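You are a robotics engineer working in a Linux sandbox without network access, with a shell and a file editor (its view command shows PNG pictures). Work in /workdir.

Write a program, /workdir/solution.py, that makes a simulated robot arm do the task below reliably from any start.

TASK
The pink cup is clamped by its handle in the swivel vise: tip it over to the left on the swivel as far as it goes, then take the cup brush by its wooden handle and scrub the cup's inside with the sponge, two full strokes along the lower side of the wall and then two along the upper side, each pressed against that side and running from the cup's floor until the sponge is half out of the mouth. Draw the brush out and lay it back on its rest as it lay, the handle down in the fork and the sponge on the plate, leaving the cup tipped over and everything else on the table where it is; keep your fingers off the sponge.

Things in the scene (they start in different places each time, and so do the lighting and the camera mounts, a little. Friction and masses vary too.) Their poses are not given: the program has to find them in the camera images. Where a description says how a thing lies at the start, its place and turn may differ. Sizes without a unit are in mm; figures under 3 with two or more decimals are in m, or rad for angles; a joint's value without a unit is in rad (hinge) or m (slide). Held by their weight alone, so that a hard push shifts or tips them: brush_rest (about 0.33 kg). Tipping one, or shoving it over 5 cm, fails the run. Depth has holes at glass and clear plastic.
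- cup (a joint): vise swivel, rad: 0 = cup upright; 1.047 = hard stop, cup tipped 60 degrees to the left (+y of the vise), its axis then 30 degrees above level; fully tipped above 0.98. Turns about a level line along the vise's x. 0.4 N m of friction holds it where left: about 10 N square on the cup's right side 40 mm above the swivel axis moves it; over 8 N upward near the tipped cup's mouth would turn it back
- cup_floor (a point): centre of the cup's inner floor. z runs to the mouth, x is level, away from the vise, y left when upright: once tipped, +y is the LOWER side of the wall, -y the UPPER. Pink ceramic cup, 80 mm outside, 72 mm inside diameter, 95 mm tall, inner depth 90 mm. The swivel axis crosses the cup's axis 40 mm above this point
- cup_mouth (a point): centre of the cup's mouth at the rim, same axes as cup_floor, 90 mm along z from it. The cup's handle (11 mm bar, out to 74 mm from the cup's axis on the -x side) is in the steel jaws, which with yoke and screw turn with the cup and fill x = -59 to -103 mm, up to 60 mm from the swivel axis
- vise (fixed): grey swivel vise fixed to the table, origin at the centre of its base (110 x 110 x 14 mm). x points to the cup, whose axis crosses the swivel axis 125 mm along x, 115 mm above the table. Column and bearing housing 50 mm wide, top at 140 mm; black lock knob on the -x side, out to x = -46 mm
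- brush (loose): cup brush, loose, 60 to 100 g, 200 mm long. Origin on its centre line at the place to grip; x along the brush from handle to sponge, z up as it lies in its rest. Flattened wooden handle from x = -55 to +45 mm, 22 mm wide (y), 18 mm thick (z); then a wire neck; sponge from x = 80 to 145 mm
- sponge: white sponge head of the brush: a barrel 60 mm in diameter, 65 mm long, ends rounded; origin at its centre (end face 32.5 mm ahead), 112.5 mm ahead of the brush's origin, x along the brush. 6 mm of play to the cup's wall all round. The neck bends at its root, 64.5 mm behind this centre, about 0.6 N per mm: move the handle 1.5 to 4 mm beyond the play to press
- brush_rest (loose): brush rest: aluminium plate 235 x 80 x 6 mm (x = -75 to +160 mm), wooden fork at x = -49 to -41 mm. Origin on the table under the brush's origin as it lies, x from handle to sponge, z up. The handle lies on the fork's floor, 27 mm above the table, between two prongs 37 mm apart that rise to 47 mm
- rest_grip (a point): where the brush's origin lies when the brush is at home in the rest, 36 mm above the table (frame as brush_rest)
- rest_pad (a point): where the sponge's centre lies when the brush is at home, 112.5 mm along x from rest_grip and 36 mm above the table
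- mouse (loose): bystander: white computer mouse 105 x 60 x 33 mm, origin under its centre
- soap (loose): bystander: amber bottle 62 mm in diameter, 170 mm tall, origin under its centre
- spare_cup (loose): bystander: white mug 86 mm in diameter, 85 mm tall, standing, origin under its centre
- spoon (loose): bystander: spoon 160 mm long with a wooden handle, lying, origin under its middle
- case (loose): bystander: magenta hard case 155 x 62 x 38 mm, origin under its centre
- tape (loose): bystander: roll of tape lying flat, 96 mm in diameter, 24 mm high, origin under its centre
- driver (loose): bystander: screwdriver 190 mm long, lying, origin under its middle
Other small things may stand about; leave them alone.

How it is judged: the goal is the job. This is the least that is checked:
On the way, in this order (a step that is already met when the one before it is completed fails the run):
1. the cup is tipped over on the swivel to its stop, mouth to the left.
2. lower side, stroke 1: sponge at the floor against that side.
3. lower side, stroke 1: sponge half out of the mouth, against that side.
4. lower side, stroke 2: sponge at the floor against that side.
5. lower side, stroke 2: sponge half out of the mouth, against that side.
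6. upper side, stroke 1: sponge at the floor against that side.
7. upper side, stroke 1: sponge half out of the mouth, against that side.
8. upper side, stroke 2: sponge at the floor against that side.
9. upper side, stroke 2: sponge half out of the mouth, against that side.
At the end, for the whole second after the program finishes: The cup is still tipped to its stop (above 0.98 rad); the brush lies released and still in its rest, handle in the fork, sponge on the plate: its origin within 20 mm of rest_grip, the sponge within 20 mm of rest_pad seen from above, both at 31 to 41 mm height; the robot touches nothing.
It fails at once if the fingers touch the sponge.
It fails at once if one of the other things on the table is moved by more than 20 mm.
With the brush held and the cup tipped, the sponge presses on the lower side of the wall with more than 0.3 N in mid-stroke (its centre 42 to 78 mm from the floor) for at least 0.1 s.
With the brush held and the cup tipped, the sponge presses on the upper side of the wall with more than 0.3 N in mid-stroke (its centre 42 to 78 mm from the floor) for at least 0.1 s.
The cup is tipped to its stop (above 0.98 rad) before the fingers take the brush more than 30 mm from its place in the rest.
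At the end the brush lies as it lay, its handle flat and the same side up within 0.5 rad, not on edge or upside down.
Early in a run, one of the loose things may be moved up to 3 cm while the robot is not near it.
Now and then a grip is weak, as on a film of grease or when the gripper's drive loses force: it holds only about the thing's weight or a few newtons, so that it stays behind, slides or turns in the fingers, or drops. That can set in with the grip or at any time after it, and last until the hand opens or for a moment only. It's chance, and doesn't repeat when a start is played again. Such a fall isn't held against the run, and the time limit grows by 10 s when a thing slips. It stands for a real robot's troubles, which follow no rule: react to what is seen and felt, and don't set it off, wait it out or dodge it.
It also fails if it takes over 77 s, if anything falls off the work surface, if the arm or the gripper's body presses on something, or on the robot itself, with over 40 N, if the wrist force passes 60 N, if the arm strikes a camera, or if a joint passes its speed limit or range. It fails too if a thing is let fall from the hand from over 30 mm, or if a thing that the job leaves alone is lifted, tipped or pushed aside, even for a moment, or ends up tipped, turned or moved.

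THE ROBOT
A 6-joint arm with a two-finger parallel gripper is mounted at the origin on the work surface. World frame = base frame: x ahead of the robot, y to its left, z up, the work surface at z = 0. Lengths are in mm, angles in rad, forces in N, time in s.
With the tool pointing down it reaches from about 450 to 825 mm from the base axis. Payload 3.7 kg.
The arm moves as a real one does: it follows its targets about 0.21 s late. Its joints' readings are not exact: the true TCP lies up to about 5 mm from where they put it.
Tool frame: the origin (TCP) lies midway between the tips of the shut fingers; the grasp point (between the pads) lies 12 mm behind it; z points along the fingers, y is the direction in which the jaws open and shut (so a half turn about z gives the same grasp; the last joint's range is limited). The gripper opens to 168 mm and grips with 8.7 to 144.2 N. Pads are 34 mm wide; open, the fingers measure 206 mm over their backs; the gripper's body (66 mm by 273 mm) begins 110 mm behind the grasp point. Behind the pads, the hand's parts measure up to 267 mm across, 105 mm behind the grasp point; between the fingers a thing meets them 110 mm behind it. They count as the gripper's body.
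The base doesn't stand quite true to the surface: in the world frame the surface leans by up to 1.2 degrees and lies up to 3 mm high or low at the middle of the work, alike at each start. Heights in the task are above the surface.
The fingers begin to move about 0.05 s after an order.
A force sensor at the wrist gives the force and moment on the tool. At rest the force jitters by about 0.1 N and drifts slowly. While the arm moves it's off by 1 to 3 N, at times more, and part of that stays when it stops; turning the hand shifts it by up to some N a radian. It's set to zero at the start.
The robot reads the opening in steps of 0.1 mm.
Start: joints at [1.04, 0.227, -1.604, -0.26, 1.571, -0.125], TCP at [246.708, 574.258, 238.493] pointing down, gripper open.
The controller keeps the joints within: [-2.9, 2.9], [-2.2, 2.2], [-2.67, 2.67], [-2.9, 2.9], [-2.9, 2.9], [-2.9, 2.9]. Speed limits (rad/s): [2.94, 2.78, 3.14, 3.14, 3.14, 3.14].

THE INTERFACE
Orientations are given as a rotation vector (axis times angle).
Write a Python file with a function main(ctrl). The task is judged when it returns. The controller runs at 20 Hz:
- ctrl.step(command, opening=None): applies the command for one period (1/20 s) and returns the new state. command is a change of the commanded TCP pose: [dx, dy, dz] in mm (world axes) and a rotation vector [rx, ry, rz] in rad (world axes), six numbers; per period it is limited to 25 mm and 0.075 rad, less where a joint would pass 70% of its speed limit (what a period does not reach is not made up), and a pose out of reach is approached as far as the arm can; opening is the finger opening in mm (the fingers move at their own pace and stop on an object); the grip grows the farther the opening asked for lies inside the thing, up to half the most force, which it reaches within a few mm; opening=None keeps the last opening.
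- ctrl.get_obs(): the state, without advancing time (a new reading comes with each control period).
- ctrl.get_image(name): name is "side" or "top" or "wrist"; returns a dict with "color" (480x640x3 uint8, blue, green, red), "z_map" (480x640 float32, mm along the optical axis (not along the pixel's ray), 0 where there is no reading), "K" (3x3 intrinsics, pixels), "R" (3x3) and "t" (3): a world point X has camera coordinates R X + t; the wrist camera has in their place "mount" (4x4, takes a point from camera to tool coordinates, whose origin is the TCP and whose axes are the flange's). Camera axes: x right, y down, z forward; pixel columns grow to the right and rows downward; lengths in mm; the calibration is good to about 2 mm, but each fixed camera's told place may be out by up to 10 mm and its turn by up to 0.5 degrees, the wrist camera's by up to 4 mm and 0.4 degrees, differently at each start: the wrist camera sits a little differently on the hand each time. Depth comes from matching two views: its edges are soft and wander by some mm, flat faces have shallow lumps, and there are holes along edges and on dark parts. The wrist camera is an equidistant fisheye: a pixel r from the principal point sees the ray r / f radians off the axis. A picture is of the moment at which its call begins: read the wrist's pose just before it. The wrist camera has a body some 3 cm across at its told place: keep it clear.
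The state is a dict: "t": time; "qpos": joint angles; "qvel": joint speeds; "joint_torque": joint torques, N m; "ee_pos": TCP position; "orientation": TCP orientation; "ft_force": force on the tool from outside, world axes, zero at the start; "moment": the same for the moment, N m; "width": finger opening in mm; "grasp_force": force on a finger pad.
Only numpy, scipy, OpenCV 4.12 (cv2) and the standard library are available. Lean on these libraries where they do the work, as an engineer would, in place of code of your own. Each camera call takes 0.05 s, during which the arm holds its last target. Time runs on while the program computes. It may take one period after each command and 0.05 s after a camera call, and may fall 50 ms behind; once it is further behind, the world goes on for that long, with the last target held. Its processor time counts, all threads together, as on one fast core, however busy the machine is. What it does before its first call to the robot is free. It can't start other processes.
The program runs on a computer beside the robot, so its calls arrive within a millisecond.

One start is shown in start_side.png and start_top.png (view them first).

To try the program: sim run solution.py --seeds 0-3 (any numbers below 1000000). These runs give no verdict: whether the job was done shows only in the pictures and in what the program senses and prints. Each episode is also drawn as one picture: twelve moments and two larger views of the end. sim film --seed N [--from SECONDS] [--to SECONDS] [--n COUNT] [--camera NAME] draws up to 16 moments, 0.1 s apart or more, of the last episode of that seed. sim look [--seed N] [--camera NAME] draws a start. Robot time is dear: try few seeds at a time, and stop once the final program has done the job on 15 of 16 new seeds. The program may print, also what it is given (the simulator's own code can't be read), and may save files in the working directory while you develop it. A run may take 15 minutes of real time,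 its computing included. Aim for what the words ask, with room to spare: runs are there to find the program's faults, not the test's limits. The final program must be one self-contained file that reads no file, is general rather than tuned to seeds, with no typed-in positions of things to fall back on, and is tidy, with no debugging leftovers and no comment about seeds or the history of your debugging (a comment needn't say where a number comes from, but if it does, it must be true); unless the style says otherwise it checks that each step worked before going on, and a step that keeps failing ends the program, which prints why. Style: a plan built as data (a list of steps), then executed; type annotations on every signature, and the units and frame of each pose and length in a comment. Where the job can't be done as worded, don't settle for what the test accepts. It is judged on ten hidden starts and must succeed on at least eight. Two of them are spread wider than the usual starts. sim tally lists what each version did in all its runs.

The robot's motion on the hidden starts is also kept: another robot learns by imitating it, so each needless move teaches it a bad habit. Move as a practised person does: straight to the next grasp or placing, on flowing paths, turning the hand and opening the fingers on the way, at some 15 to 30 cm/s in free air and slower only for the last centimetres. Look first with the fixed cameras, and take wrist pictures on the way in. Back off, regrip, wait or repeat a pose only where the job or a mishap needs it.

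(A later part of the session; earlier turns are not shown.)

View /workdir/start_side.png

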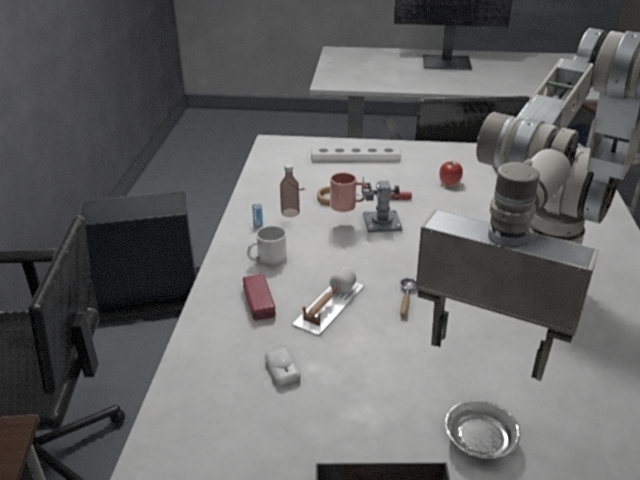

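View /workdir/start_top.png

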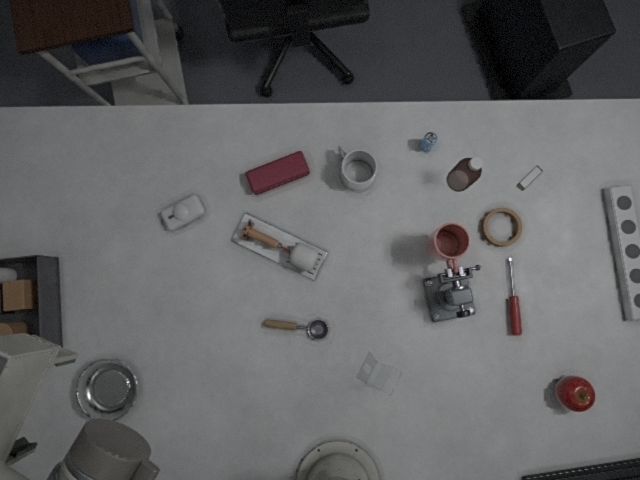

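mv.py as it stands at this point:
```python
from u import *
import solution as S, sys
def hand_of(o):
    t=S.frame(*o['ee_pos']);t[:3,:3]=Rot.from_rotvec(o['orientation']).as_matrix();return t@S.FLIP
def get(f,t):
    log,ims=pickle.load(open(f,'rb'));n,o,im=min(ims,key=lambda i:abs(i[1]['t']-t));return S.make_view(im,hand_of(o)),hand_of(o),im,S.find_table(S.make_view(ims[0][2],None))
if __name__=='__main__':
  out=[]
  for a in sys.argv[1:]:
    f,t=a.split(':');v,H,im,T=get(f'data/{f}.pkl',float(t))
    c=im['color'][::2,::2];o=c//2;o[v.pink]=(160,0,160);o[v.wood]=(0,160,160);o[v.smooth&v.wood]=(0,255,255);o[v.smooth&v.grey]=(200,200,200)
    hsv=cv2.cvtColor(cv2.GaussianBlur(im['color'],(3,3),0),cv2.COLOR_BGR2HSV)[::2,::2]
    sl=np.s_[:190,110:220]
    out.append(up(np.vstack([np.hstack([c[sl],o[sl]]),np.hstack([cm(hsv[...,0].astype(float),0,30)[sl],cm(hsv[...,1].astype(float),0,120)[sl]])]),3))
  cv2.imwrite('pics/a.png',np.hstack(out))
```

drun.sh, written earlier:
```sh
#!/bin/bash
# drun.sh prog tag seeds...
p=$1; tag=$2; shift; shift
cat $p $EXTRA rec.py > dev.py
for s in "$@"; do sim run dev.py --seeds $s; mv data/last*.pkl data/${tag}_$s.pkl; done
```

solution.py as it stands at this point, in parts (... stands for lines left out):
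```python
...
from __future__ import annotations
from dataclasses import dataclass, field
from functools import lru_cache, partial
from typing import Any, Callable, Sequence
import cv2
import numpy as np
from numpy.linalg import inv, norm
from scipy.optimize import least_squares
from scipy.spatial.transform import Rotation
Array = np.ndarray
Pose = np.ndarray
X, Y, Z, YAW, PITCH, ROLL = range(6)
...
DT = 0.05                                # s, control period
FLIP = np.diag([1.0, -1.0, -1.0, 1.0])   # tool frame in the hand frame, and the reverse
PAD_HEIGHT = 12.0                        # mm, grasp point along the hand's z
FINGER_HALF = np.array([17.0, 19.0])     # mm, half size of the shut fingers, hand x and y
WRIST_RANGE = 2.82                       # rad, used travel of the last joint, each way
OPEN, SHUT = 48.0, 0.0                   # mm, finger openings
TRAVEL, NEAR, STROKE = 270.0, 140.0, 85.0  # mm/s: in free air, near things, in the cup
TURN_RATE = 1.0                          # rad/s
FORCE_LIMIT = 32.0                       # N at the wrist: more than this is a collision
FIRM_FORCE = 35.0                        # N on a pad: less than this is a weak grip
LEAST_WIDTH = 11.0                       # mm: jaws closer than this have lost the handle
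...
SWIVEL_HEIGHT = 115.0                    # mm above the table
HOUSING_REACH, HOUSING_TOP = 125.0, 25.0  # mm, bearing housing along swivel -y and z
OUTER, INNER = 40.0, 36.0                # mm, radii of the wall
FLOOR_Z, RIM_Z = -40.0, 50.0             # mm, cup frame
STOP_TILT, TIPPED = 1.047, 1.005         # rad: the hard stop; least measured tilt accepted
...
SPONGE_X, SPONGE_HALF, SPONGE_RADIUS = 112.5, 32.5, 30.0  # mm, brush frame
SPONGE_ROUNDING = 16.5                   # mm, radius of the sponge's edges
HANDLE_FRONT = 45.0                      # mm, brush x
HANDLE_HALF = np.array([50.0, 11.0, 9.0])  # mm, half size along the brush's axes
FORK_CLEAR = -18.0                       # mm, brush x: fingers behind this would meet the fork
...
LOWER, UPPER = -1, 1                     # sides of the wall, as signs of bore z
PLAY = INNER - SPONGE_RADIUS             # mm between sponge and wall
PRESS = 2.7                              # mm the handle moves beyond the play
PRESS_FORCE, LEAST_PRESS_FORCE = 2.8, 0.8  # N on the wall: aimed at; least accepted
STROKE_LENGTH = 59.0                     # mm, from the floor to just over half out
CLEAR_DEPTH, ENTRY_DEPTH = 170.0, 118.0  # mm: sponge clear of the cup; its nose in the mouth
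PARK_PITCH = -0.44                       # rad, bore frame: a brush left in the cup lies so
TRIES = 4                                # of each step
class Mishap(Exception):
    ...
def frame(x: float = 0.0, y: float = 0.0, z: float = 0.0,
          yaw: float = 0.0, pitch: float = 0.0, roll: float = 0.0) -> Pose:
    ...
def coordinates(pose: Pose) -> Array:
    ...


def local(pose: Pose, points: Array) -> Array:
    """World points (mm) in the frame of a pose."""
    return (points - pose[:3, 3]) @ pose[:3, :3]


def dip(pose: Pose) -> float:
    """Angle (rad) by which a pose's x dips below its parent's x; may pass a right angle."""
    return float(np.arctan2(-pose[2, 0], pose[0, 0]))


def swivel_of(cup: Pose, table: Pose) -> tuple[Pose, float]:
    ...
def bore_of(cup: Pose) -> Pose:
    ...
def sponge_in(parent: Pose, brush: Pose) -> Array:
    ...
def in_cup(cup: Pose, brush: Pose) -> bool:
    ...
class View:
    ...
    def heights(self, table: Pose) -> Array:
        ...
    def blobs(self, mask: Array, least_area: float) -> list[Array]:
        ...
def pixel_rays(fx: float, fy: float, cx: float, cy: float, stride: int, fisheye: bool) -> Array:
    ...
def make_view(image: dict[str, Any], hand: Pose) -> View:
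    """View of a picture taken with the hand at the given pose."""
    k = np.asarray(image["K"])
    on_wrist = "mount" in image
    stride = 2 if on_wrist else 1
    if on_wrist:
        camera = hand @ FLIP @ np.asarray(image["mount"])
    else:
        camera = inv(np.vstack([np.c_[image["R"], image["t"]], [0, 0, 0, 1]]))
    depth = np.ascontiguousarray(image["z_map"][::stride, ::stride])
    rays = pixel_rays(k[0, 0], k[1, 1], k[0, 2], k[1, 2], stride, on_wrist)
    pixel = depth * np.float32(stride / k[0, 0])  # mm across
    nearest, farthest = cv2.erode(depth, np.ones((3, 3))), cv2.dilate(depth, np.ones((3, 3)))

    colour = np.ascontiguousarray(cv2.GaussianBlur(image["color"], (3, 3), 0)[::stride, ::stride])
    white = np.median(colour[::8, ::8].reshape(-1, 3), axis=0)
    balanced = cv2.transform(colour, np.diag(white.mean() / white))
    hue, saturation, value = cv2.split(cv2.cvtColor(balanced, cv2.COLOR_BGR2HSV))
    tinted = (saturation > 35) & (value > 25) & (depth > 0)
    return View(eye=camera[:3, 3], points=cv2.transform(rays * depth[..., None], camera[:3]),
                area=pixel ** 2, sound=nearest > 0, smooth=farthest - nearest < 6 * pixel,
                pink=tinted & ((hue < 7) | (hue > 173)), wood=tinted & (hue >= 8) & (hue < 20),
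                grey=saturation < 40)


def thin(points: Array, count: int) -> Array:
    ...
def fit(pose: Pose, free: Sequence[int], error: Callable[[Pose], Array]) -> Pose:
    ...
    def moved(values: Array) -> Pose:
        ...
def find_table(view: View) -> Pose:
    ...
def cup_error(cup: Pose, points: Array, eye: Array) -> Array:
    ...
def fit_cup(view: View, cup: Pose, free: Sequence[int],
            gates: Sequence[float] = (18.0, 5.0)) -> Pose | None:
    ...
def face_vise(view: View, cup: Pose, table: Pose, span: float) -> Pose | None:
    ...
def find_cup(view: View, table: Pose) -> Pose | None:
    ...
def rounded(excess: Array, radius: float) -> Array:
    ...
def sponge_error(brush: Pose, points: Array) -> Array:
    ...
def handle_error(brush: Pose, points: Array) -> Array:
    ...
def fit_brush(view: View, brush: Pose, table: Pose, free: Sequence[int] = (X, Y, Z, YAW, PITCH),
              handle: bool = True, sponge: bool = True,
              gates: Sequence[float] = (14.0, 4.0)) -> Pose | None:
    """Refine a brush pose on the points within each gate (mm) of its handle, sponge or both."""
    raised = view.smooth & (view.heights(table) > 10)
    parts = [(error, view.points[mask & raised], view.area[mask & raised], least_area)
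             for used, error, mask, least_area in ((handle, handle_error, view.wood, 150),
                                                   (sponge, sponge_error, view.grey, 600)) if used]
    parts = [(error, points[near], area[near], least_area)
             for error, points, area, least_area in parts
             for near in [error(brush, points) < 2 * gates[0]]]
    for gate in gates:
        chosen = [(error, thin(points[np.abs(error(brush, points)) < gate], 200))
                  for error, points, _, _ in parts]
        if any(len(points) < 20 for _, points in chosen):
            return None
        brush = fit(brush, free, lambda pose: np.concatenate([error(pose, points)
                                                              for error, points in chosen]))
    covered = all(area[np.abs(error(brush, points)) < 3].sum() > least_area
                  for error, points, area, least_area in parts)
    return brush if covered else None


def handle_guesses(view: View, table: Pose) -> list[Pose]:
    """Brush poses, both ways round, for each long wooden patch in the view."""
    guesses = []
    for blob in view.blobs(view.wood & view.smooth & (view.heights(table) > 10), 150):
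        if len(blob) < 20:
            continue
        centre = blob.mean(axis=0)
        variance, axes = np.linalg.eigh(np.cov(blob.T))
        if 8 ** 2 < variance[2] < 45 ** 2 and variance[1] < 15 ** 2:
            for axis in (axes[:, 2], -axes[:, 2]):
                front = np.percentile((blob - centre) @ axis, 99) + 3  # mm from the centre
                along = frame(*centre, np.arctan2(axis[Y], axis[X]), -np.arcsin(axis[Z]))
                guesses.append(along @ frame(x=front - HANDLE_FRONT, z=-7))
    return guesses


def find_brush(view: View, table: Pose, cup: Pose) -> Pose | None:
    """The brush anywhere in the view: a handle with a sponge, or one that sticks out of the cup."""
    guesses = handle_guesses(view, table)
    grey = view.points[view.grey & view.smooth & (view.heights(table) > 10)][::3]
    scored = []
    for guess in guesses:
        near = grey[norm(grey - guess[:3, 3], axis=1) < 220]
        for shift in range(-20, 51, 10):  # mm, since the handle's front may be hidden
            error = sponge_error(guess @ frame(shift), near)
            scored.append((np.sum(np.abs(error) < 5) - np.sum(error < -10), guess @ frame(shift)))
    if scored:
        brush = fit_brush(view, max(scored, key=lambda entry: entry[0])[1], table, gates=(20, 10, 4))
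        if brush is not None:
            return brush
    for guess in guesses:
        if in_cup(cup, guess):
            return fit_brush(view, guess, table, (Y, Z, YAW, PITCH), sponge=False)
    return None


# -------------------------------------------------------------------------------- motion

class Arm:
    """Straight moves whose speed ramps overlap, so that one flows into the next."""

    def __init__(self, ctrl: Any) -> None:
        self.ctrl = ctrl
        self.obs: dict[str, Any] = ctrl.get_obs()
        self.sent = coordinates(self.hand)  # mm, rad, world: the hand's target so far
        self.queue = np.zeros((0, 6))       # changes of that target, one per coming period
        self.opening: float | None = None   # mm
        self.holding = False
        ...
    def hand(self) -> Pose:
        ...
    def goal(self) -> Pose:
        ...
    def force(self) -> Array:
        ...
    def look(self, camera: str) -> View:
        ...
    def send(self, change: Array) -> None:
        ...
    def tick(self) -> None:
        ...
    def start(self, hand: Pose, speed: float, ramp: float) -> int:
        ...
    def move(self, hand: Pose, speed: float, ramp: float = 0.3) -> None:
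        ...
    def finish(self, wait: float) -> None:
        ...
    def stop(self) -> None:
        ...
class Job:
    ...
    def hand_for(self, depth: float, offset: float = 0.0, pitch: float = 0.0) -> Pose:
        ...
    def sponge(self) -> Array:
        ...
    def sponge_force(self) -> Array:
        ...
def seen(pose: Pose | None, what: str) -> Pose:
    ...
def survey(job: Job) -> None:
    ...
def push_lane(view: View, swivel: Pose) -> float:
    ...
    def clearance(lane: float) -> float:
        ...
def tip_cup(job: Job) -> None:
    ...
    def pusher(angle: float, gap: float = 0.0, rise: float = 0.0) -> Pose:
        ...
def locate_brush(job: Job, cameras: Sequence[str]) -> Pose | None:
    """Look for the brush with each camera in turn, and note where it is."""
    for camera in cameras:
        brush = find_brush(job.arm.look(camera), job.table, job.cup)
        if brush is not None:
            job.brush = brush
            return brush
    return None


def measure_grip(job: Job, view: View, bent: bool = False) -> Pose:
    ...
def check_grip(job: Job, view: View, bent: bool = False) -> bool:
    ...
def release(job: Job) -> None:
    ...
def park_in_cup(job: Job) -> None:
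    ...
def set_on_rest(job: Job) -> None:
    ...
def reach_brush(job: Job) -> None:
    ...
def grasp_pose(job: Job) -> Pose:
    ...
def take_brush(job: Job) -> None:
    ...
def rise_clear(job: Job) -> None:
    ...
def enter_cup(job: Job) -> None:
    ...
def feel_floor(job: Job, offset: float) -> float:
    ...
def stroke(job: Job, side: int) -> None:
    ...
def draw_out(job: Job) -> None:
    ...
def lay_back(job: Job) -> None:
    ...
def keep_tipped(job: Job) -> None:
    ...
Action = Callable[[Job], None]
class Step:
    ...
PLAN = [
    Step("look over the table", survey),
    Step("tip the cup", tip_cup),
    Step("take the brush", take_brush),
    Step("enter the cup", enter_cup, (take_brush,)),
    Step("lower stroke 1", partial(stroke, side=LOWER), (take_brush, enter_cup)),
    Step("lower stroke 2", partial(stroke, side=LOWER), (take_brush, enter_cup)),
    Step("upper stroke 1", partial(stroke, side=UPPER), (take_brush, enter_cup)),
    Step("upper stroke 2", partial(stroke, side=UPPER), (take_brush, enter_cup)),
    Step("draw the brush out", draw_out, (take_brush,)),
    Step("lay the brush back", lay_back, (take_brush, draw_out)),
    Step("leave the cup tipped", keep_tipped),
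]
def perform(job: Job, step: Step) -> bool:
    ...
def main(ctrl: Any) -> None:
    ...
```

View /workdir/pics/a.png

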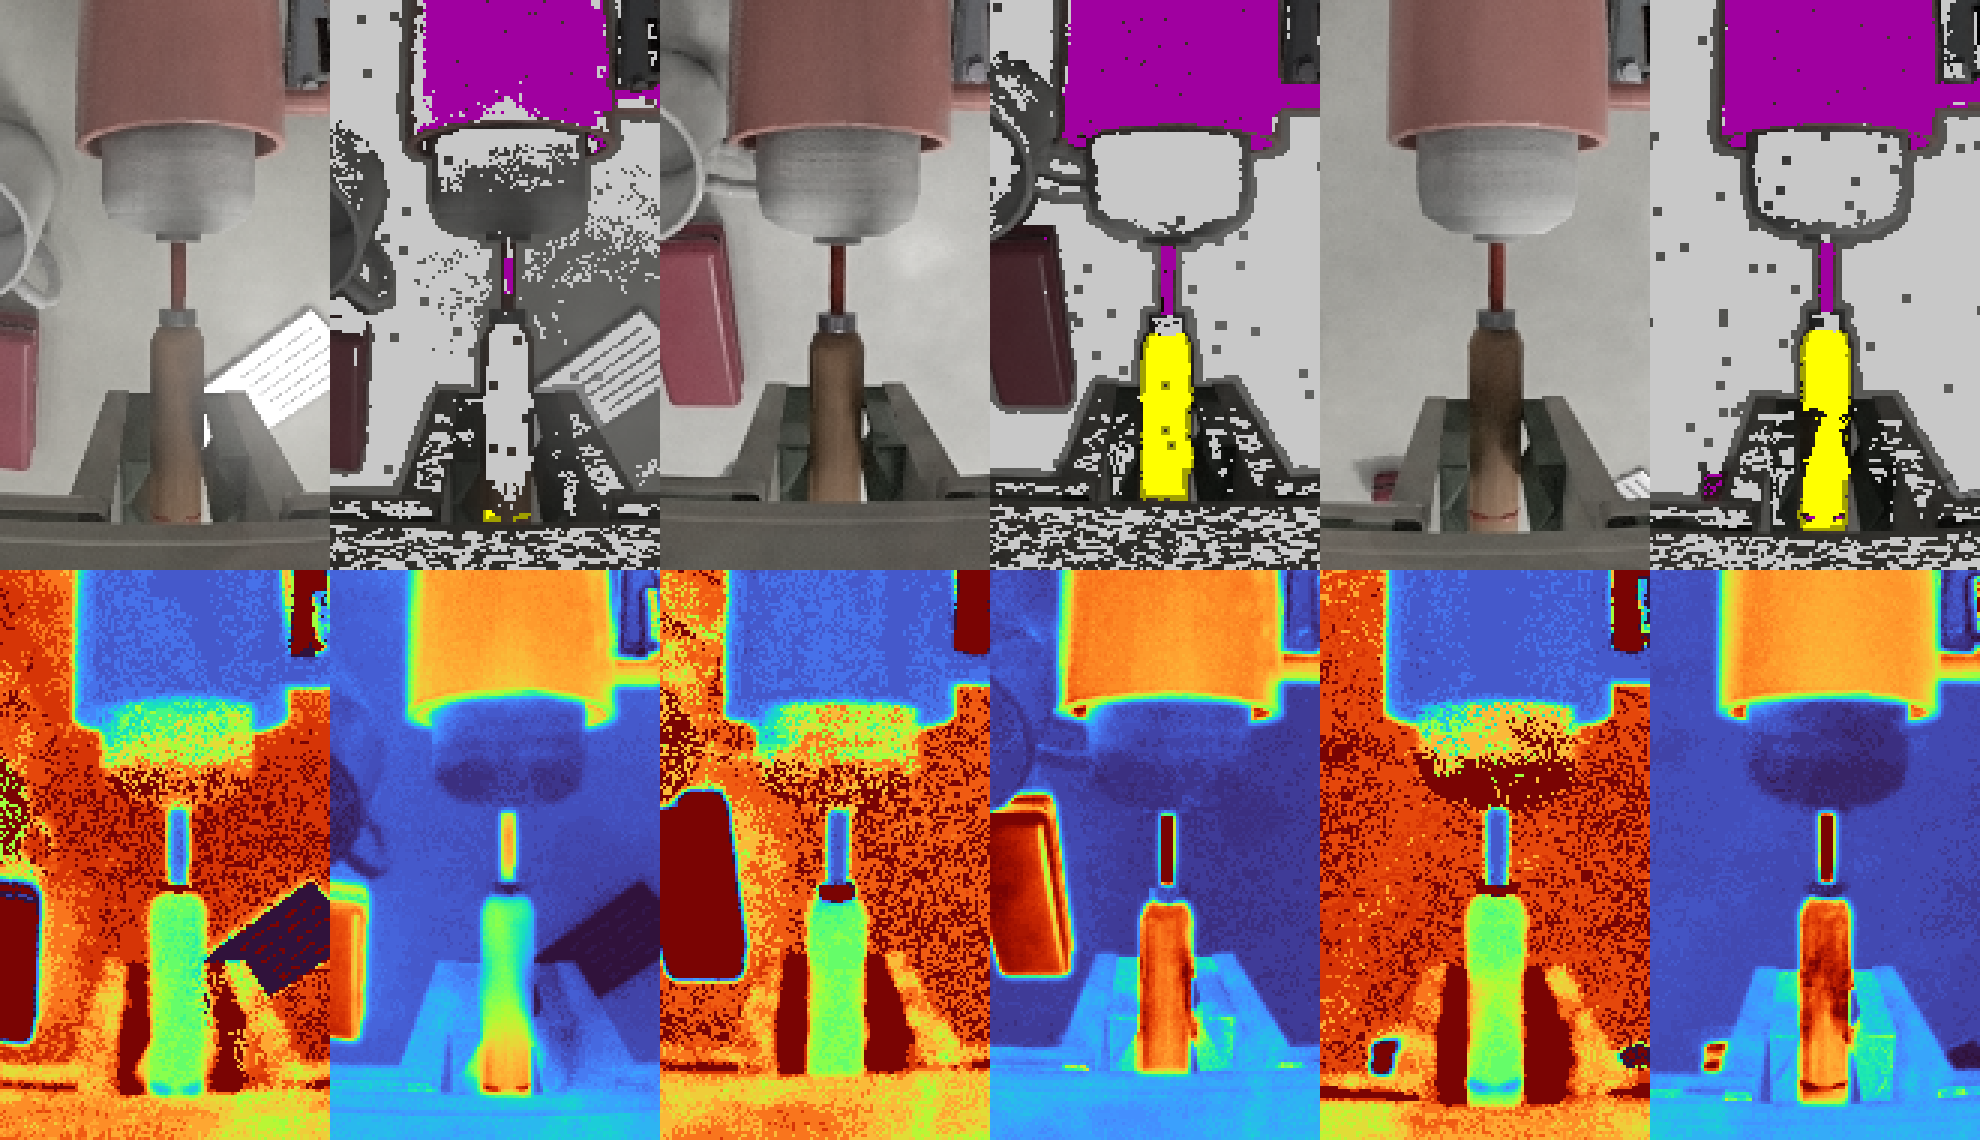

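```bash
cd /workdir; python3 - <<'E'
s=open('solution.py').read()
s=s.replace('''    white = np.median(colour[::8, ::8].reshape(-1, 3), axis=0)
    balanced = cv2.transform(colour, np.diag(white.mean() / white))
    hue, saturation, value = cv2.split(cv2.cvtColor(balanced, cv2.COLOR_BGR2HSV))
    tinted = (saturation > 35) & (value > 25) & (depth > 0)
''','''    sample = colour[::8, ::8].reshape(-1, 3) + 1.0
    white = np.median(sample / sample.mean(axis=1, keepdims=True), axis=0)
    hue, saturation, value = cv2.split(cv2.cvtColor(cv2.transform(colour, np.diag(1 / white)),
                                                    cv2.COLOR_BGR2HSV))
    lit = (value > 25) & (depth > 0)
    pink = lit & (saturation > 35) & ((hue < 7) | (hue > 173))
    wood = lit & (saturation > 28) & (hue >= 8) & (hue < 20)
''')
s=s.replace('''                pink=tinted & ((hue < 7) | (hue > 173)), wood=tinted & (hue >= 8) & (hue < 20),
                grey=saturation < 40)''','''                pink=pink, wood=wood, grey=~pink & (saturation < 50))''')
a=s.index('    raised = view.smooth & (view.heights(table) > 10)\n    parts');b=s.index('def handle_guesses')
s=s[:a]+'''    near = view.smooth & (view.heights(table) > 10)
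    near[near] = norm(local(brush @ frame(45), view.points[near]) / [140, 65, 65], axis=1) < 1
    points, area, wood, grey = view.points[near], view.area[near], view.wood[near], view.grey[near]

    def parts(gate: float) -> list[tuple[Callable[[Pose, Array], Array], Array, float]]:
        """For each part used: its error, its points, and the least area (mm^2) they must cover."""
        in_line = np.abs(local(brush, points)[:, Y]) < 8  # glare can wash out the handle's colour
        return [(error, mask & (np.abs(error(brush, points)) < gate), least_area)
                for used, error, mask, least_area in ((handle, handle_error, wood | in_line, 200),
                                                      (sponge, sponge_error, grey, 600)) if used]

    for gate in gates:
        chosen = [(error, thin(points[mask], 200)) for error, mask, _ in parts(gate)]
        if any(len(part) < 20 for _, part in chosen):
            return None
        brush = fit(brush, free, lambda pose: np.concatenate([error(pose, part) for error, part in chosen]))
    return brush if all(area[mask].sum() > least_area for _, mask, least_area in parts(3)) else None


'''+s[b:]
s=s.replace('''        brush = find_brush(job.arm.look(camera), job.table, job.cup)
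        if brush is not None:
''','''        view = job.arm.look(camera)
        brush = find_brush(view, job.table, job.cup)
        if brush is None:
            brush = fit_brush(view, job.brush, job.table)
        if brush is not None:
''')
open('solution.py','w').write(s)
E
cat > off.py <<'E'
from mv import *
import time,glob
C=lambda p: None if p is None else np.round(S.coordinates(p)*[1,1,1,57.3,57.3,57.3],1).tolist()
for s in range(12):
    d=load(s);v=S.make_view(d['top'],None);T=S.find_table(v);c=S.find_cup(v,T);print(s,C(c),C(S.find_brush(v,T,c)),'side',C(S.find_brush(S.make_view(d['side'],None),T,c)))
for f in sys.argv[1:]:
    log,ims=pickle.load(open(f,'rb'));v=S.make_view(ims[0][2],None);T=S.find_table(v);c=S.find_cup(v,T)
    for n,o,im in ims:
        if n=='wrist' and 15<o['width']<25:
            H=hand_of(o);t=time.time();v=S.make_view(im,H);b=S.fit_brush(v,H@S.frame(z=10),T);t1=time.time();b2=S.find_brush(v,T,c);t2=time.time()
            print(f,round(o['t'],1),C(None if b is None else S.inv(H)@b),C(None if b2 is None else S.inv(H)@b2),round(t1-t,3),round(t2-t1,3))
E
python3 off.py data/a_9.pkl data/a_0.pkl; python3 mv.py a_9:14.9 a_5:15.15 a_0:17.25
```

View /workdir/pics/a.png

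```text
0 [544.6, -315.4, 120.9, -104.8, -4.4, 0.4] [448.8, 317.3, 30.6, -61.8, -0.7, 0.1] side [443.3, 315.5, 17.8, -68.2, -0.5, 1.4]
1 [629.2, -155.9, 112.6, -77.1, -2.3, 0.1] [403.9, 326.1, 28.4, -65.3, 0.4, -0.5] side [282.8, 601.0, 432.9, 166.4, -49.9, -7.4]
2 [447.8, -303.9, 122.3, -102.3, -4.6, 0.7] [580.9, 190.7, 34.3, -108.8, -1.9, -0.2] side [592.9, 198.7, 21.6, -110.8, -2.6, -1.3]
3 [525.5, -294.3, 120.7, -87.9, 0.3, 0.2] [407.1, 304.6, 27.4, -73.1, -2.5, 0.0] side [407.5, 315.9, 27.0, -69.0, -7.1, -1.4]
4 [608.0, -119.6, 107.2, -101.0, -3.8, 0.3] [605.6, 346.3, 20.5, -77.7, -0.5, 0.4] side [615.2, 349.5, 13.5, -78.6, -2.1, 0.3]
5 [697.7, -91.8, 109.5, -82.9, -7.9, 0.1] [390.4, 187.6, 22.9, -67.3, -1.5, -0.1] side None
6 [556.7, -226.9, 119.5, -95.0, -13.9, 0.5] [455.5, 305.3, 26.4, -76.0, -2.1, 0.0] side [473.7, 334.9, 36.0, 120.8, 26.5, 2.9]
7 [668.7, -179.7, 117.0, -97.0, -2.8, 0.8] [454.0, 198.3, 28.7, -75.6, -0.6, 0.2] side [459.9, 208.5, 22.8, -75.6, -5.0, -0.1]
8 [494.1, -207.8, 115.6, -81.4, -8.7, 0.1] [506.3, 160.7, 28.8, -112.1, -0.8, 0.0] side None
9 [675.4, -141.4, 118.2, -84.4, -15.0, 0.3] [609.4, 205.5, 28.1, -127.1, -3.3, -0.0] side None
10 [670.3, -118.8, 118.0, -101.3, -7.4, 0.3] [466.4, 268.3, 32.4, -95.9, -0.7, 0.0] side [457.7, 272.5, 21.1, -93.8, -2.6, -1.1]
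11 [572.3, -311.4, 116.9, -102.7, -2.7, 0.2] [620.1, 161.1, 27.8, -101.9, -2.7, 0.5] side None
data/a_9.pkl 10.2 [0.9, -1.1, 10.0, 0.3, 0.3, 0.0] [1.0, -0.5, 10.0, -0.0, 0.2, -0.8] 0.016 0.027
data/a_9.pkl 11.6 [0.5, -1.2, 8.2, 0.2, 5.2, 0.0] [0.5, -1.2, 8.2, 0.2, 5.2, -0.2] 0.018 0.026
data/a_9.pkl 12.5 [0.8, -0.1, 8.2, -0.5, 5.1, -0.1] [0.7, -1.1, 8.2, 0.0, 5.1, -1.9] 0.021 0.027
data/a_9.pkl 14.9 [0.5, -1.0, 8.2, -0.0, 4.0, -0.0] [0.6, -0.3, 8.2, -0.4, 4.0, -0.7] 0.018 0.026
data/a_9.pkl 15.3 [0.6, -1.0, 8.2, 0.1, 3.8, 0.0] [0.5, -1.0, 8.2, 0.1, 3.9, -0.5] 0.017 0.027
data/a_9.pkl 15.8 [0.7, -0.6, 8.2, -0.2, 3.9, -0.0] [0.8, -0.5, 8.2, -0.3, 3.9, -0.9] 0.016 0.026
data/a_9.pkl 16.2 [0.7, -0.9, 8.2, 0.0, 3.8, -0.0] [0.7, -0.9, 8.2, -0.0, 3.8, -0.7] 0.02 0.032
data/a_0.pkl 11.6 [0.8, 0.2, 9.7, -0.3, 0.4, 0.0] [0.8, -0.2, 9.7, -0.1, 0.4, 0.4] 0.014 0.025
data/a_0.pkl 13.8 [1.1, -0.3, 9.7, -0.1, 0.4, 0.0] [0.8, -0.7, 9.8, 0.2, 0.4, -0.4] 0.012 0.022
data/a_0.pkl 14.7 [0.7, -0.2, 9.7, -0.0, 0.4, -0.0] [0.7, -0.1, 9.7, -0.0, 0.4, -0.3] 0.014 0.026
data/a_0.pkl 17.2 [0.3, -0.2, 9.7, -0.0, -0.9, -0.0] [0.3, -0.2, 9.7, 0.0, -0.9, -0.1] 0.012 0.027
data/a_0.pkl 19.4 [1.0, 0.5, 9.6, -0.4, -1.0, 0.0] [1.1, -0.1, 9.7, -0.0, -1.0, -0.2] 0.014 0.03
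data/a_0.pkl 21.6 [1.7, 0.1, 9.6, -0.1, 2.0, -0.0] [1.7, -0.0, 9.6, -0.1, 2.0, -0.2] 0.021 0.033
data/a_0.pkl 23.8 [1.6, 0.2, 9.5, -0.2, 2.2, -0.0] [1.5, 0.7, 9.6, -0.5, 2.2, -0.6] 0.019 0.031
data/a_0.pkl 24.6 [1.0, 0.1, 9.7, -0.2, 0.4, 0.0] [0.7, 0.4, 9.6, -0.3, 0.3, -0.3] 0.013 0.026
data/a_0.pkl 26.4 [0.6, 0.0, 9.7, -0.2, 0.4, -0.0] [0.6, 0.1, 9.7, -0.2, 0.4, -0.0] 0.012 0.025
```

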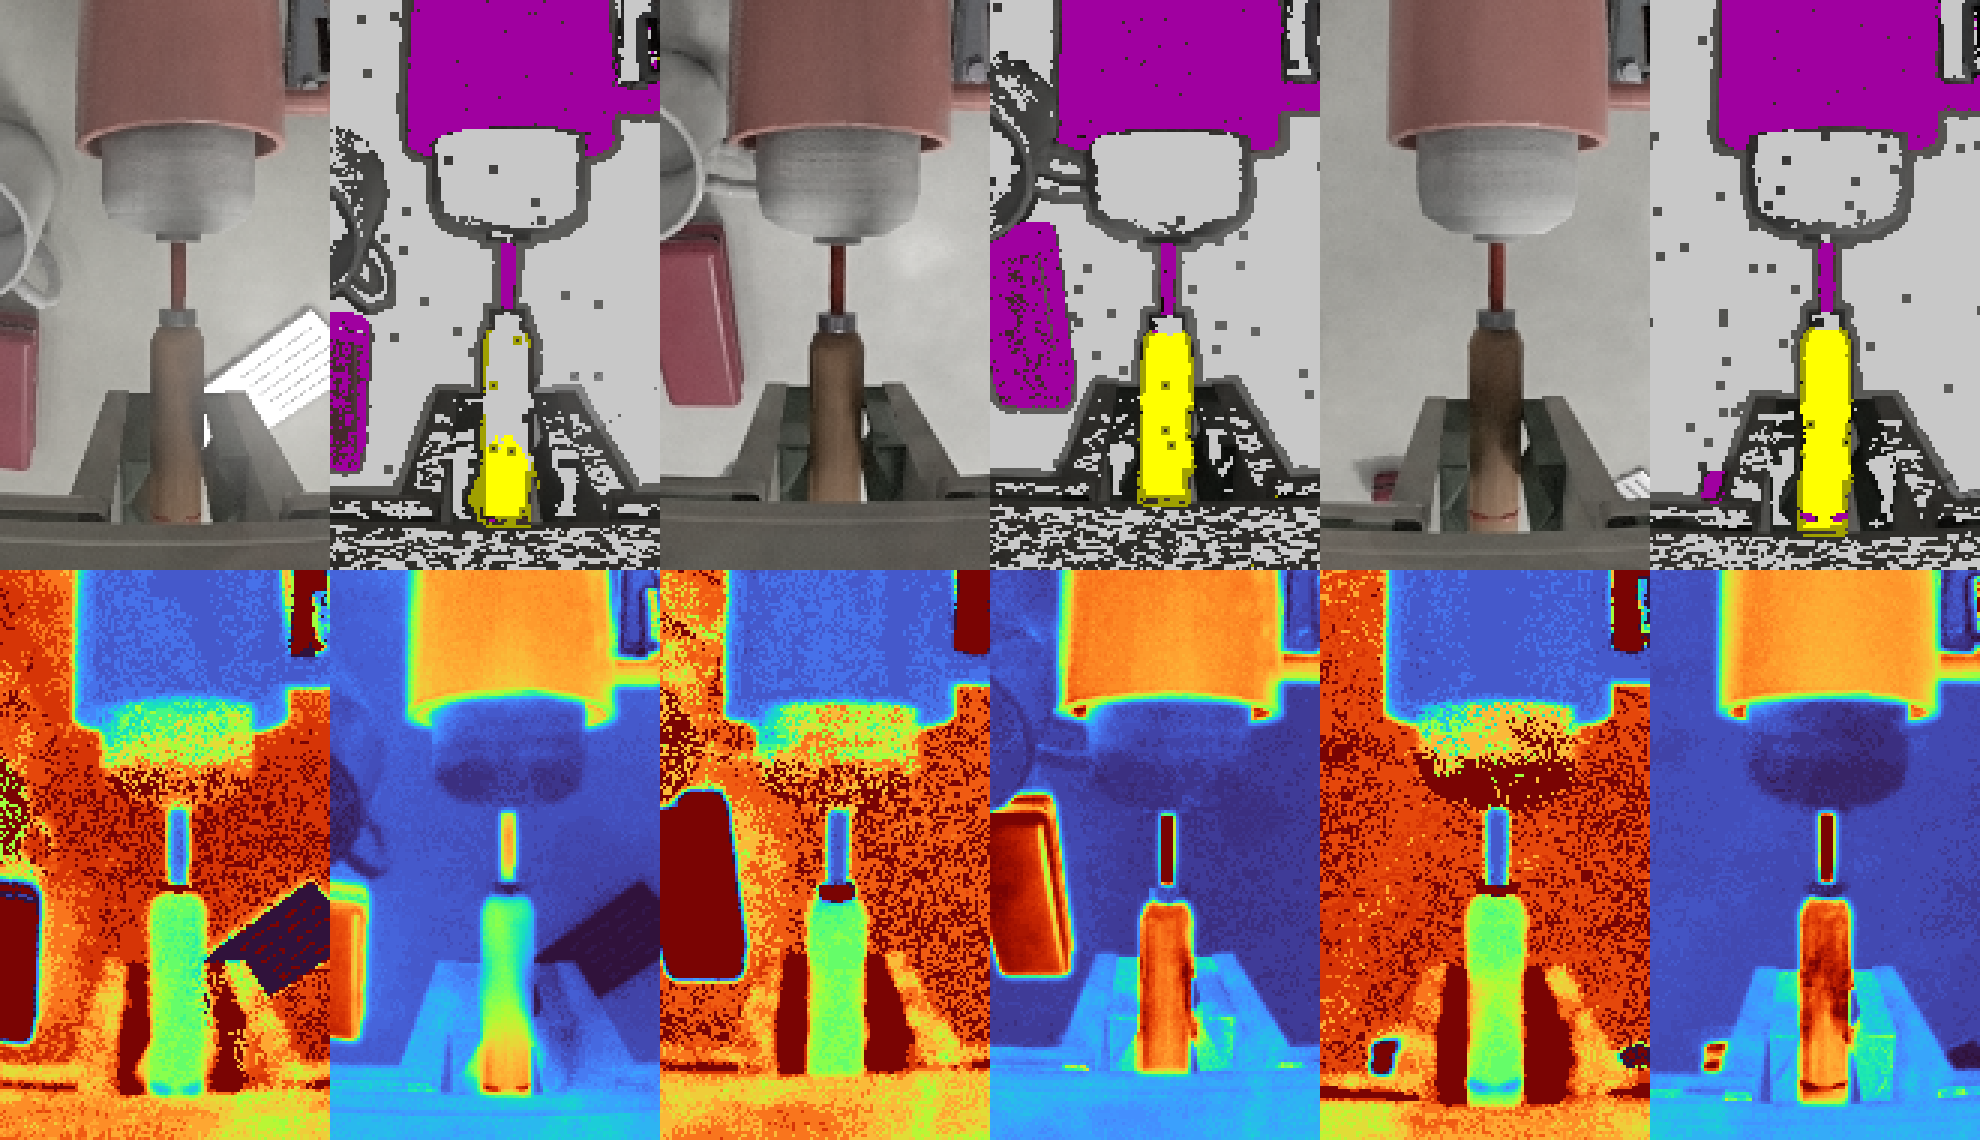

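```bash
cd /workdir; cat > t8.py <<'E'
from mv import *
C=lambda p: None if p is None else np.round(S.coordinates(p)*[1,1,1,57.3,57.3,57.3],1).tolist()
out=[]
for s in (1,6,7,0):
    d=load(s);im=d['top'];v=S.make_view(im,None);T=S.find_table(v);c=S.find_cup(v,T)
    print(s,[C(g) for g in S.handle_guesses(v,T)][:4])
    b=S.find_brush(v,T,c)
    o=im['color']//2;o[v.smooth&v.grey&(v.heights(T)>10)]=200;o[v.wood]=(0,120,120);o[v.wood&v.smooth&(v.heights(T)>10)]=(0,255,255)
    o=up(o,5);K=np.array(im['K'])
    for x in(-55,45,80,145):
        p=K@(np.array(im['R'])@(b@S.frame(x))[:3,3]+im['t']);p=(p[:2]/p[2]+.5)*5;cv2.circle(o,(int(p[0]),int(p[1])),4,(0,0,255),-1)
    out.append(o[1200:1800,700:1500])
cv2.imwrite('pics/a.png',np.vstack([np.hstack(out[:2]),np.hstack(out[2:])]))
E
python3 t8.py
```

View /workdir/pics/a.png

```text
1 [[396.8, 351.8, 24.8, 112.0, 9.6, 0.0], [400.8, 341.8, 26.6, -68.1, -9.6, 0.0], [351.2, 122.9, 4.1, 96.0, -1.5, -0.0], [350.6, 128.8, 4.3, -84.0, 1.5, 0.0]]
6 [[456.1, 313.6, 22.4, 103.9, 8.5, -0.0], [458.5, 304.0, 23.9, -76.1, -8.5, 0.0], [415.1, 113.0, 5.4, 103.0, 0.5, 0.0], [413.4, 120.2, 5.3, -77.0, -0.5, -0.0]]
7 [[450.8, 202.3, 28.3, 107.4, 5.4, 0.0], [452.3, 197.5, 28.8, -72.6, -5.4, -0.0], [377.9, 128.0, 1.2, -93.9, -1.2, 0.0], [377.6, 123.3, 1.3, 86.1, 1.2, 0.0]]
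0 [[474.7, 743.7, 55.2, -167.3, 14.0, 0.0], [457.8, 739.9, 50.9, 12.8, -14.0, 0.0], [410.5, 95.6, 8.1, 102.6, -2.1, -0.0], [408.5, 104.8, 8.5, -77.4, 2.1, 0.0]]
```

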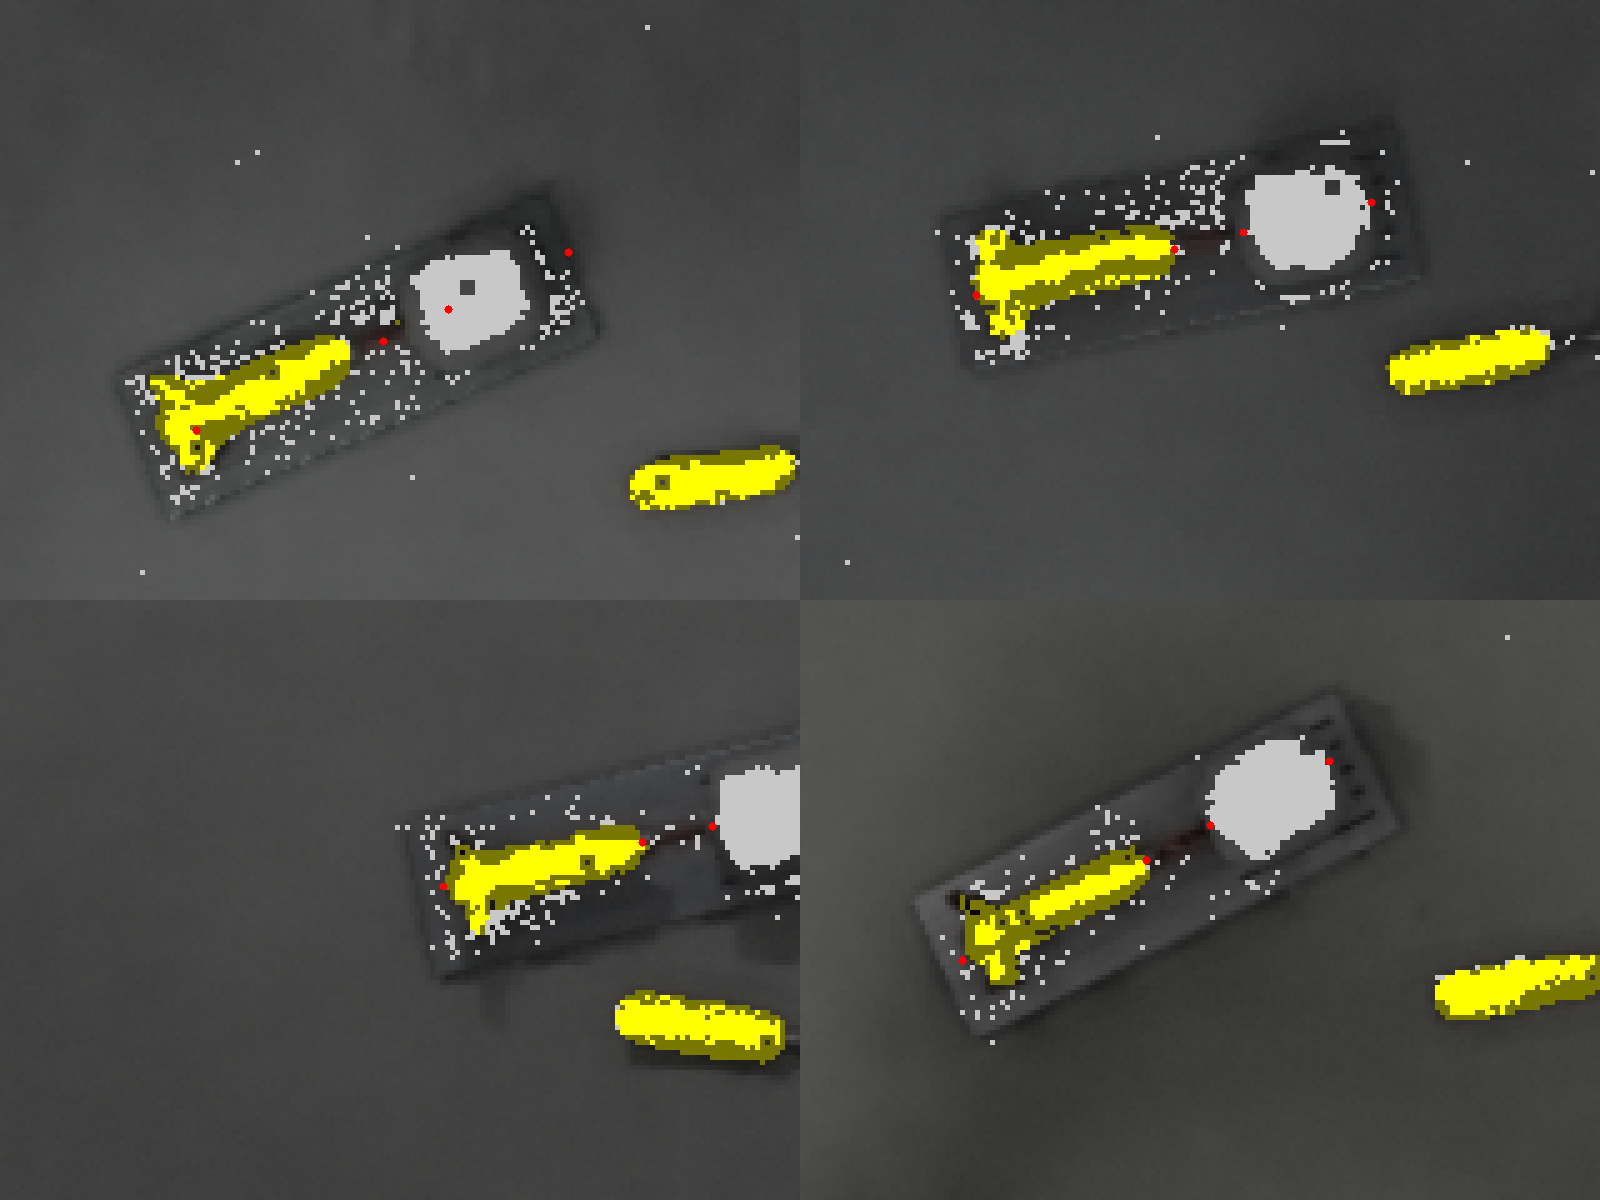

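```bash
cd /workdir; python3 - <<'E'
s=open('solution.py').read()
s=s.replace('''    return brush if all(area[mask].sum() > least_area for _, mask, least_area in parts(3)) else None
''','''    fits = all(area[on].sum() > max(least_area, 0.6 * area[around].sum())
               for (_, on, least_area), (_, around, _) in zip(parts(3), parts(8)))
    return brush if fits else None
''')
s=s.replace('''                along = frame(*centre, np.arctan2(axis[Y], axis[X]), -np.arcsin(axis[Z]))
                guesses.append(along @ frame(x=front - HANDLE_FRONT, z=-7))
''','''                guesses.append(pointing(behind(centre, view.eye, 7), axis) @ frame(front - HANDLE_FRONT))
''')
a=s.index('def find_brush');b=s.index('# -------------------------------------------------------------------------------- motion')
s=s[:a]+'''def find_brush(view: View, table: Pose, cup: Pose) -> Pose | None:
    """The brush anywhere in the view: a handle with a sponge, or one that sticks out of the cup."""
    guesses = handle_guesses(view, table)
    grey = view.points[view.grey & view.smooth & (view.heights(table) > 14)][::2]
    scored = []
    for guess in guesses:
        centre = (guess @ frame(SPONGE_X + 10))[:3, 3]  # mm, world: of the sponge
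        near = grey[norm(grey - centre, axis=1) < 100]
        for radius in (55, 45, 42):  # mm
            ball = near[norm(near - centre, axis=1) < radius]
            if len(ball) < 30:
                break
            centre = behind(ball.mean(axis=0), view.eye, 24)
        else:
            brush = pointing(centre, centre - guess[:3, 3]) @ frame(-SPONGE_X)
            if brush[:3, X] @ guess[:3, X] > 0.93:
                scored.append((np.median(np.abs(sponge_error(brush, ball))), brush))
    for _, guess in sorted(scored, key=lambda entry: entry[0])[:2]:
        if (brush := fit_brush(view, guess, table)) is not None:
            return brush
    for guess in guesses:
        if in_cup(cup, guess):
            return fit_brush(view, guess, table, (Y, Z, YAW, PITCH), sponge=False)
    return None


'''+s[b:]
s=s.replace('''def dip(pose''','''def pointing(origin: Array, direction: Array) -> Pose:
    """Pose at a world point (mm) with its x along a direction and its y level."""
    return frame(*origin, np.arctan2(direction[Y], direction[X]), -np.arctan2(direction[Z], norm(direction[:2])))


def behind(point: Array, eye: Array, distance: float) -> Array:
    """The world point a distance (mm) farther along the line of sight."""
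    return point + distance * (point - eye) / norm(point - eye)


def dip(pose''')
s=s.replace(', "side"]',']')
open('solution.py','w').write(s)
E
python3 off.py data/a_9.pkl | cut -c1-170; EXTRA=dbg.py ./drun.sh solution.py a 9 1 4 7 | grep -v " grip \["
```

```text
0 [544.6, -315.4, 120.9, -104.8, -4.4, 0.4] [448.7, 317.2, 30.3, -61.7, -0.8, -0.0] side [433.1, 312.7, 16.5, -62.9, -1.5, -0.0]
1 [629.2, -155.9, 112.6, -77.1, -2.3, 0.1] [401.8, 342.5, 27.4, -68.1, -0.2, 0.0] side None
2 [447.8, -303.9, 122.3, -102.3, -4.6, 0.7] [580.6, 185.7, 34.2, -109.6, -2.1, -0.2] side [592.8, 198.9, 21.6, -110.8, -2.6, -0.0]
3 [525.5, -294.3, 120.7, -87.9, 0.3, 0.2] [407.1, 304.6, 27.3, -73.1, -2.5, 0.0] side None
4 [608.0, -119.6, 107.2, -101.0, -3.8, 0.3] [606.0, 346.2, 20.3, -77.9, -0.7, -0.2] side None
5 [697.7, -91.8, 109.5, -82.9, -7.9, 0.1] [390.5, 187.6, 22.9, -67.4, -1.5, 0.1] side None
6 [556.7, -226.9, 119.5, -95.0, -13.9, 0.5] [456.0, 305.3, 26.1, -76.3, -2.2, -0.1] side None
7 [668.7, -179.7, 117.0, -97.0, -2.8, 0.8] [454.1, 196.2, 28.6, -75.5, -0.7, -0.0] side None
8 [494.1, -207.8, 115.6, -81.4, -8.7, 0.1] [506.3, 160.6, 28.7, -112.1, -0.8, -0.0] side None
9 [675.4, -141.4, 118.2, -84.4, -15.0, 0.3] [609.6, 205.4, 28.1, -127.2, -3.3, -0.1] side None
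10 [670.3, -118.8, 118.0, -101.3, -7.4, 0.3] [466.4, 267.8, 32.4, -95.9, -0.6, -0.0] side [466.3, 274.1, 21.4, -97.0, -2.5, 0.0]
11 [572.3, -311.4, 116.9, -102.7, -2.7, 0.2] [619.3, 160.9, 27.6, -101.7, -2.8, 0.1] side None
data/a_9.pkl 10.2 [0.9, -1.1, 10.0, 0.3, 0.3, 0.0] [0.8, -0.8, 10.0, 0.1, 0.2, -0.8] 0.02 0.015
data/a_9.pkl 11.6 [0.5, -1.2, 8.2, 0.2, 5.2, 0.0] [0.6, -0.6, 8.3, -0.1, 5.2, 0.1] 0.021 0.018
data/a_9.pkl 12.5 [0.8, -0.1, 8.2, -0.5, 5.1, -0.1] [0.8, -1.4, 8.1, 0.2, 5.1, 0.0] 0.023 0.018
data/a_9.pkl 14.9 [0.5, -1.0, 8.2, -0.0, 4.0, -0.0] [0.5, -1.0, 8.2, -0.1, 4.0, -0.0] 0.018 0.018
data/a_9.pkl 15.3 [0.6, -1.0, 8.2, 0.1, 3.8, 0.0] [0.5, -0.9, 8.2, 0.1, 3.8, -0.0] 0.016 0.017
data/a_9.pkl 15.8 [0.7, -0.6, 8.2, -0.2, 3.9, -0.0] [0.8, -0.8, 8.2, -0.2, 3.9, -0.0] 0.018 0.018
data/a_9.pkl 16.2 [0.7, -0.9, 8.2, 0.0, 3.8, -0.0] [0.7, -1.0, 8.2, 0.1, 3.8, -0.1] 0.017 0.017
seed 9: ran (27.7 s)
  peaks (forces smoothed over 0.04 s; joint_speed as a share of its limit): {'wrist_N': 21.66, 'joint_speed': 0.43}
  printed:
    0.00 look over the table tilt 0.000 floor None press [2.7 2.7] dcup None 
    6.90 tip the cup tilt 1.044 floor None press [2.7 2.7] dcup [6.6, -11.4, 2.3] 
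    10.35 take the brush tilt 1.044 floor None press [2.7 2.7] dcup [0.0, 0.0, -0.0] 
    12.65 enter the cup tilt 1.044 floor None press [2.7 2.7] dcup [-0.9, -0.8, 0.0] 
    15.10 lower stroke 1 tilt 1.055 floor 32.9 press [3.03 2.7 ] dcup [-0.0, 0.1, -0.0] 
    17.25 lower stroke 2 tilt 1.056 floor 32.9 press [3.44 2.7 ] dcup [0.0, -0.0, 0.0] 
    19.45 upper stroke 1 tilt 1.055 floor 32.9 press [3.44 2.74] dcup [0.1, 0.0, 0.0] 
    21.60 upper stroke 2 tilt 1.047 floor 32.9 press [3.44 2.6 ] dcup [-0.0, 0.1, 0.0] 
    22.40 draw the brush out tilt 1.047 floor 32.9 press [3.44 2.6 ] dcup [0.0, 0.0, 0.0] 
    26.35 lay the brush back tilt 1.047 floor 32.9 press [3.44 2.6 ] dcup [0.0, 0.0, 0.0] ('home', [-0.2, 0.1, -0.3, -0.7, -0.1, -0.9], [597.6, 196.9, 35.7, -127.5, -0.6, 0.9])
    26.35 leave the cup tipped tilt 1.047 floor 32.9 press [3.44 2.6 ] dcup [0.0, 0.0, 0.0] 
    Done: the cup is tipped and scrubbed, and the brush is back in its rest.
seed 9 drawn, picture: /workdir/pics/film_23_9.png
1 run
seed 1: ran (29.2 s, 0.05 s of it while the program computed)
  peaks (forces smoothed over 0.04 s; joint_speed as a share of its limit): {'wrist_N': 19.73, 'joint_speed': 0.24}
  printed:
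    0.00 look over the table tilt 0.000 floor None press [2.7 2.7] dcup None 
    6.75 tip the cup tilt 1.049 floor None press [2.7 2.7] dcup [14.6, 6.3, 7.3] 
    10.95 take the brush tilt 1.049 floor None press [2.7 2.7] dcup [0.0, -0.0, 0.0] 
    13.65 enter the cup tilt 1.049 floor None press [2.7 2.7] dcup [0.9, -0.5, 0.0] 
    16.15 lower stroke 1 tilt 1.058 floor 31.9 press [3.14 2.7 ] dcup [0.2, 0.2, 0.0] 
    18.30 lower stroke 2 tilt 1.059 floor 31.9 press [3.43 2.7 ] dcup [-0.0, -0.0, -0.0] 
    20.50 upper stroke 1 tilt 1.059 floor 31.9 press [3.43 2.66] dcup [0.0, 0.1, 0.0] 
    22.65 upper stroke 2 tilt 1.058 floor 31.9 press [3.43 2.72] dcup [0.0, 0.0, 0.0] 
    23.45 draw the brush out tilt 1.058 floor 31.9 press [3.43 2.72] dcup [0.0, -0.0, 0.0] 
    27.80 lay the brush back tilt 1.058 floor 31.9 press [3.43 2.72] dcup [0.0, -0.0, 0.0] ('home', [-0.9, 0.2, -0.1, 0.5, -0.1, 0.0], [412.2, 334.8, 31.2, -68.9, -0.5, -0.0])
    27.80 leave the cup tipped tilt 1.058 floor 31.9 press [3.43 2.72] dcup [0.0, -0.0, 0.0] 
    Done: the cup is tipped and scrubbed, and the brush is back in its rest.
seed 1 drawn, picture: /workdir/pics/film_24_1.png
1 run
seed 4: ran (27.7 s)
  peaks (forces smoothed over 0.04 s; joint_speed as a share of its limit): {'wrist_N': 26.11, 'joint_speed': 0.21}
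  printed:
    0.00 look over the table tilt 0.000 floor None press [2.7 2.7] dcup None 
    6.35 tip the cup tilt 1.038 floor None press [2.7 2.7] dcup [7.3, 10.1, 8.6] 
    10.20 take the brush tilt 1.038 floor None press [2.7 2.7] dcup [-0.0, 0.0, -0.0] 
    12.60 enter the cup tilt 1.038 floor None press [2.7 2.7] dcup [-1.4, -0.7, -0.0] 
    15.00 lower stroke 1 tilt 1.048 floor 33.6 press [2.64 2.7 ] dcup [0.1, 0.3, 0.0] 
    17.15 lower stroke 2 tilt 1.051 floor 33.6 press [2.68 2.7 ] dcup [0.0, -0.2, -0.0] 
    19.35 upper stroke 1 tilt 1.049 floor 33.6 press [2.68 3.07] dcup [-0.1, 0.1, 0.0] 
    21.50 upper stroke 2 tilt 1.047 floor 33.6 press [2.68 3.34] dcup [0.1, 0.0, 0.0] 
    22.30 draw the brush out tilt 1.047 floor 33.6 press [2.68 3.34] dcup [0.0, 0.0, 0.0] 
    26.35 lay the brush back tilt 1.047 floor 33.6 press [2.68 3.34] dcup [0.0, 0.0, 0.0] ('home', [-0.4, -0.9, -0.1, 0.8, 0.2, 0.1], [617.6, 346.9, 29.3, -80.0, -0.9, -0.0])
    26.35 leave the cup tipped tilt 1.047 floor 33.6 press [2.68 3.34] dcup [0.0, 0.0, 0.0] 
    Done: the cup is tipped and scrubbed, and the brush is back in its rest.
seed 4 drawn, picture: /workdir/pics/film_25_4.png
1 run
seed 7: ran (28.25 s, 0.05 s of it while the program computed)
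  peaks (forces smoothed over 0.04 s; joint_speed as a share of its limit): {'wrist_N': 19.33, 'joint_speed': 0.23}
  printed:
    0.00 look over the table tilt 0.000 floor None press [2.7 2.7] dcup None 
    6.70 tip the cup tilt 1.039 floor None press [2.7 2.7] dcup [1.7, 1.8, 2.2] 
    10.45 take the brush tilt 1.039 floor None press [2.7 2.7] dcup [0.0, 0.0, -0.0] 
    12.95 enter the cup tilt 1.039 floor None press [2.7 2.7] dcup [1.0, 0.0, 0.0] 
    15.40 lower stroke 1 tilt 1.058 floor 32.9 press [3.04 2.7 ] dcup [0.3, 0.2, 0.0] 
    17.55 lower stroke 2 tilt 1.051 floor 32.9 press [3.39 2.7 ] dcup [-0.0, -0.1, 0.0] 
    19.75 upper stroke 1 tilt 1.048 floor 32.9 press [3.39 2.48] dcup [-0.1, -0.0, -0.0] 
    21.90 upper stroke 2 tilt 1.043 floor 32.9 press [3.39 2.34] dcup [-0.0, -0.1, 0.0] 
    22.70 draw the brush out tilt 1.043 floor 32.9 press [3.39 2.34] dcup [0.0, 0.0, 0.0] 
    26.85 lay the brush back tilt 1.043 floor 32.9 press [3.39 2.34] dcup [0.0, 0.0, 0.0] ('home', [-0.3, 0.8, -0.2, 0.0, 0.4, -0.4], [456.4, 201.2, 32.4, -75.0, -1.1, 0.4])
    26.85 leave the cup tipped tilt 1.043 floor 32.9 press [3.39 2.34] dcup [0.0, 0.0, 0.0] 
    Done: the cup is tipped and scrubbed, and the brush is back in its rest.
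seed 7 drawn, picture: /workdir/pics/film_26_7.png
1 run
```

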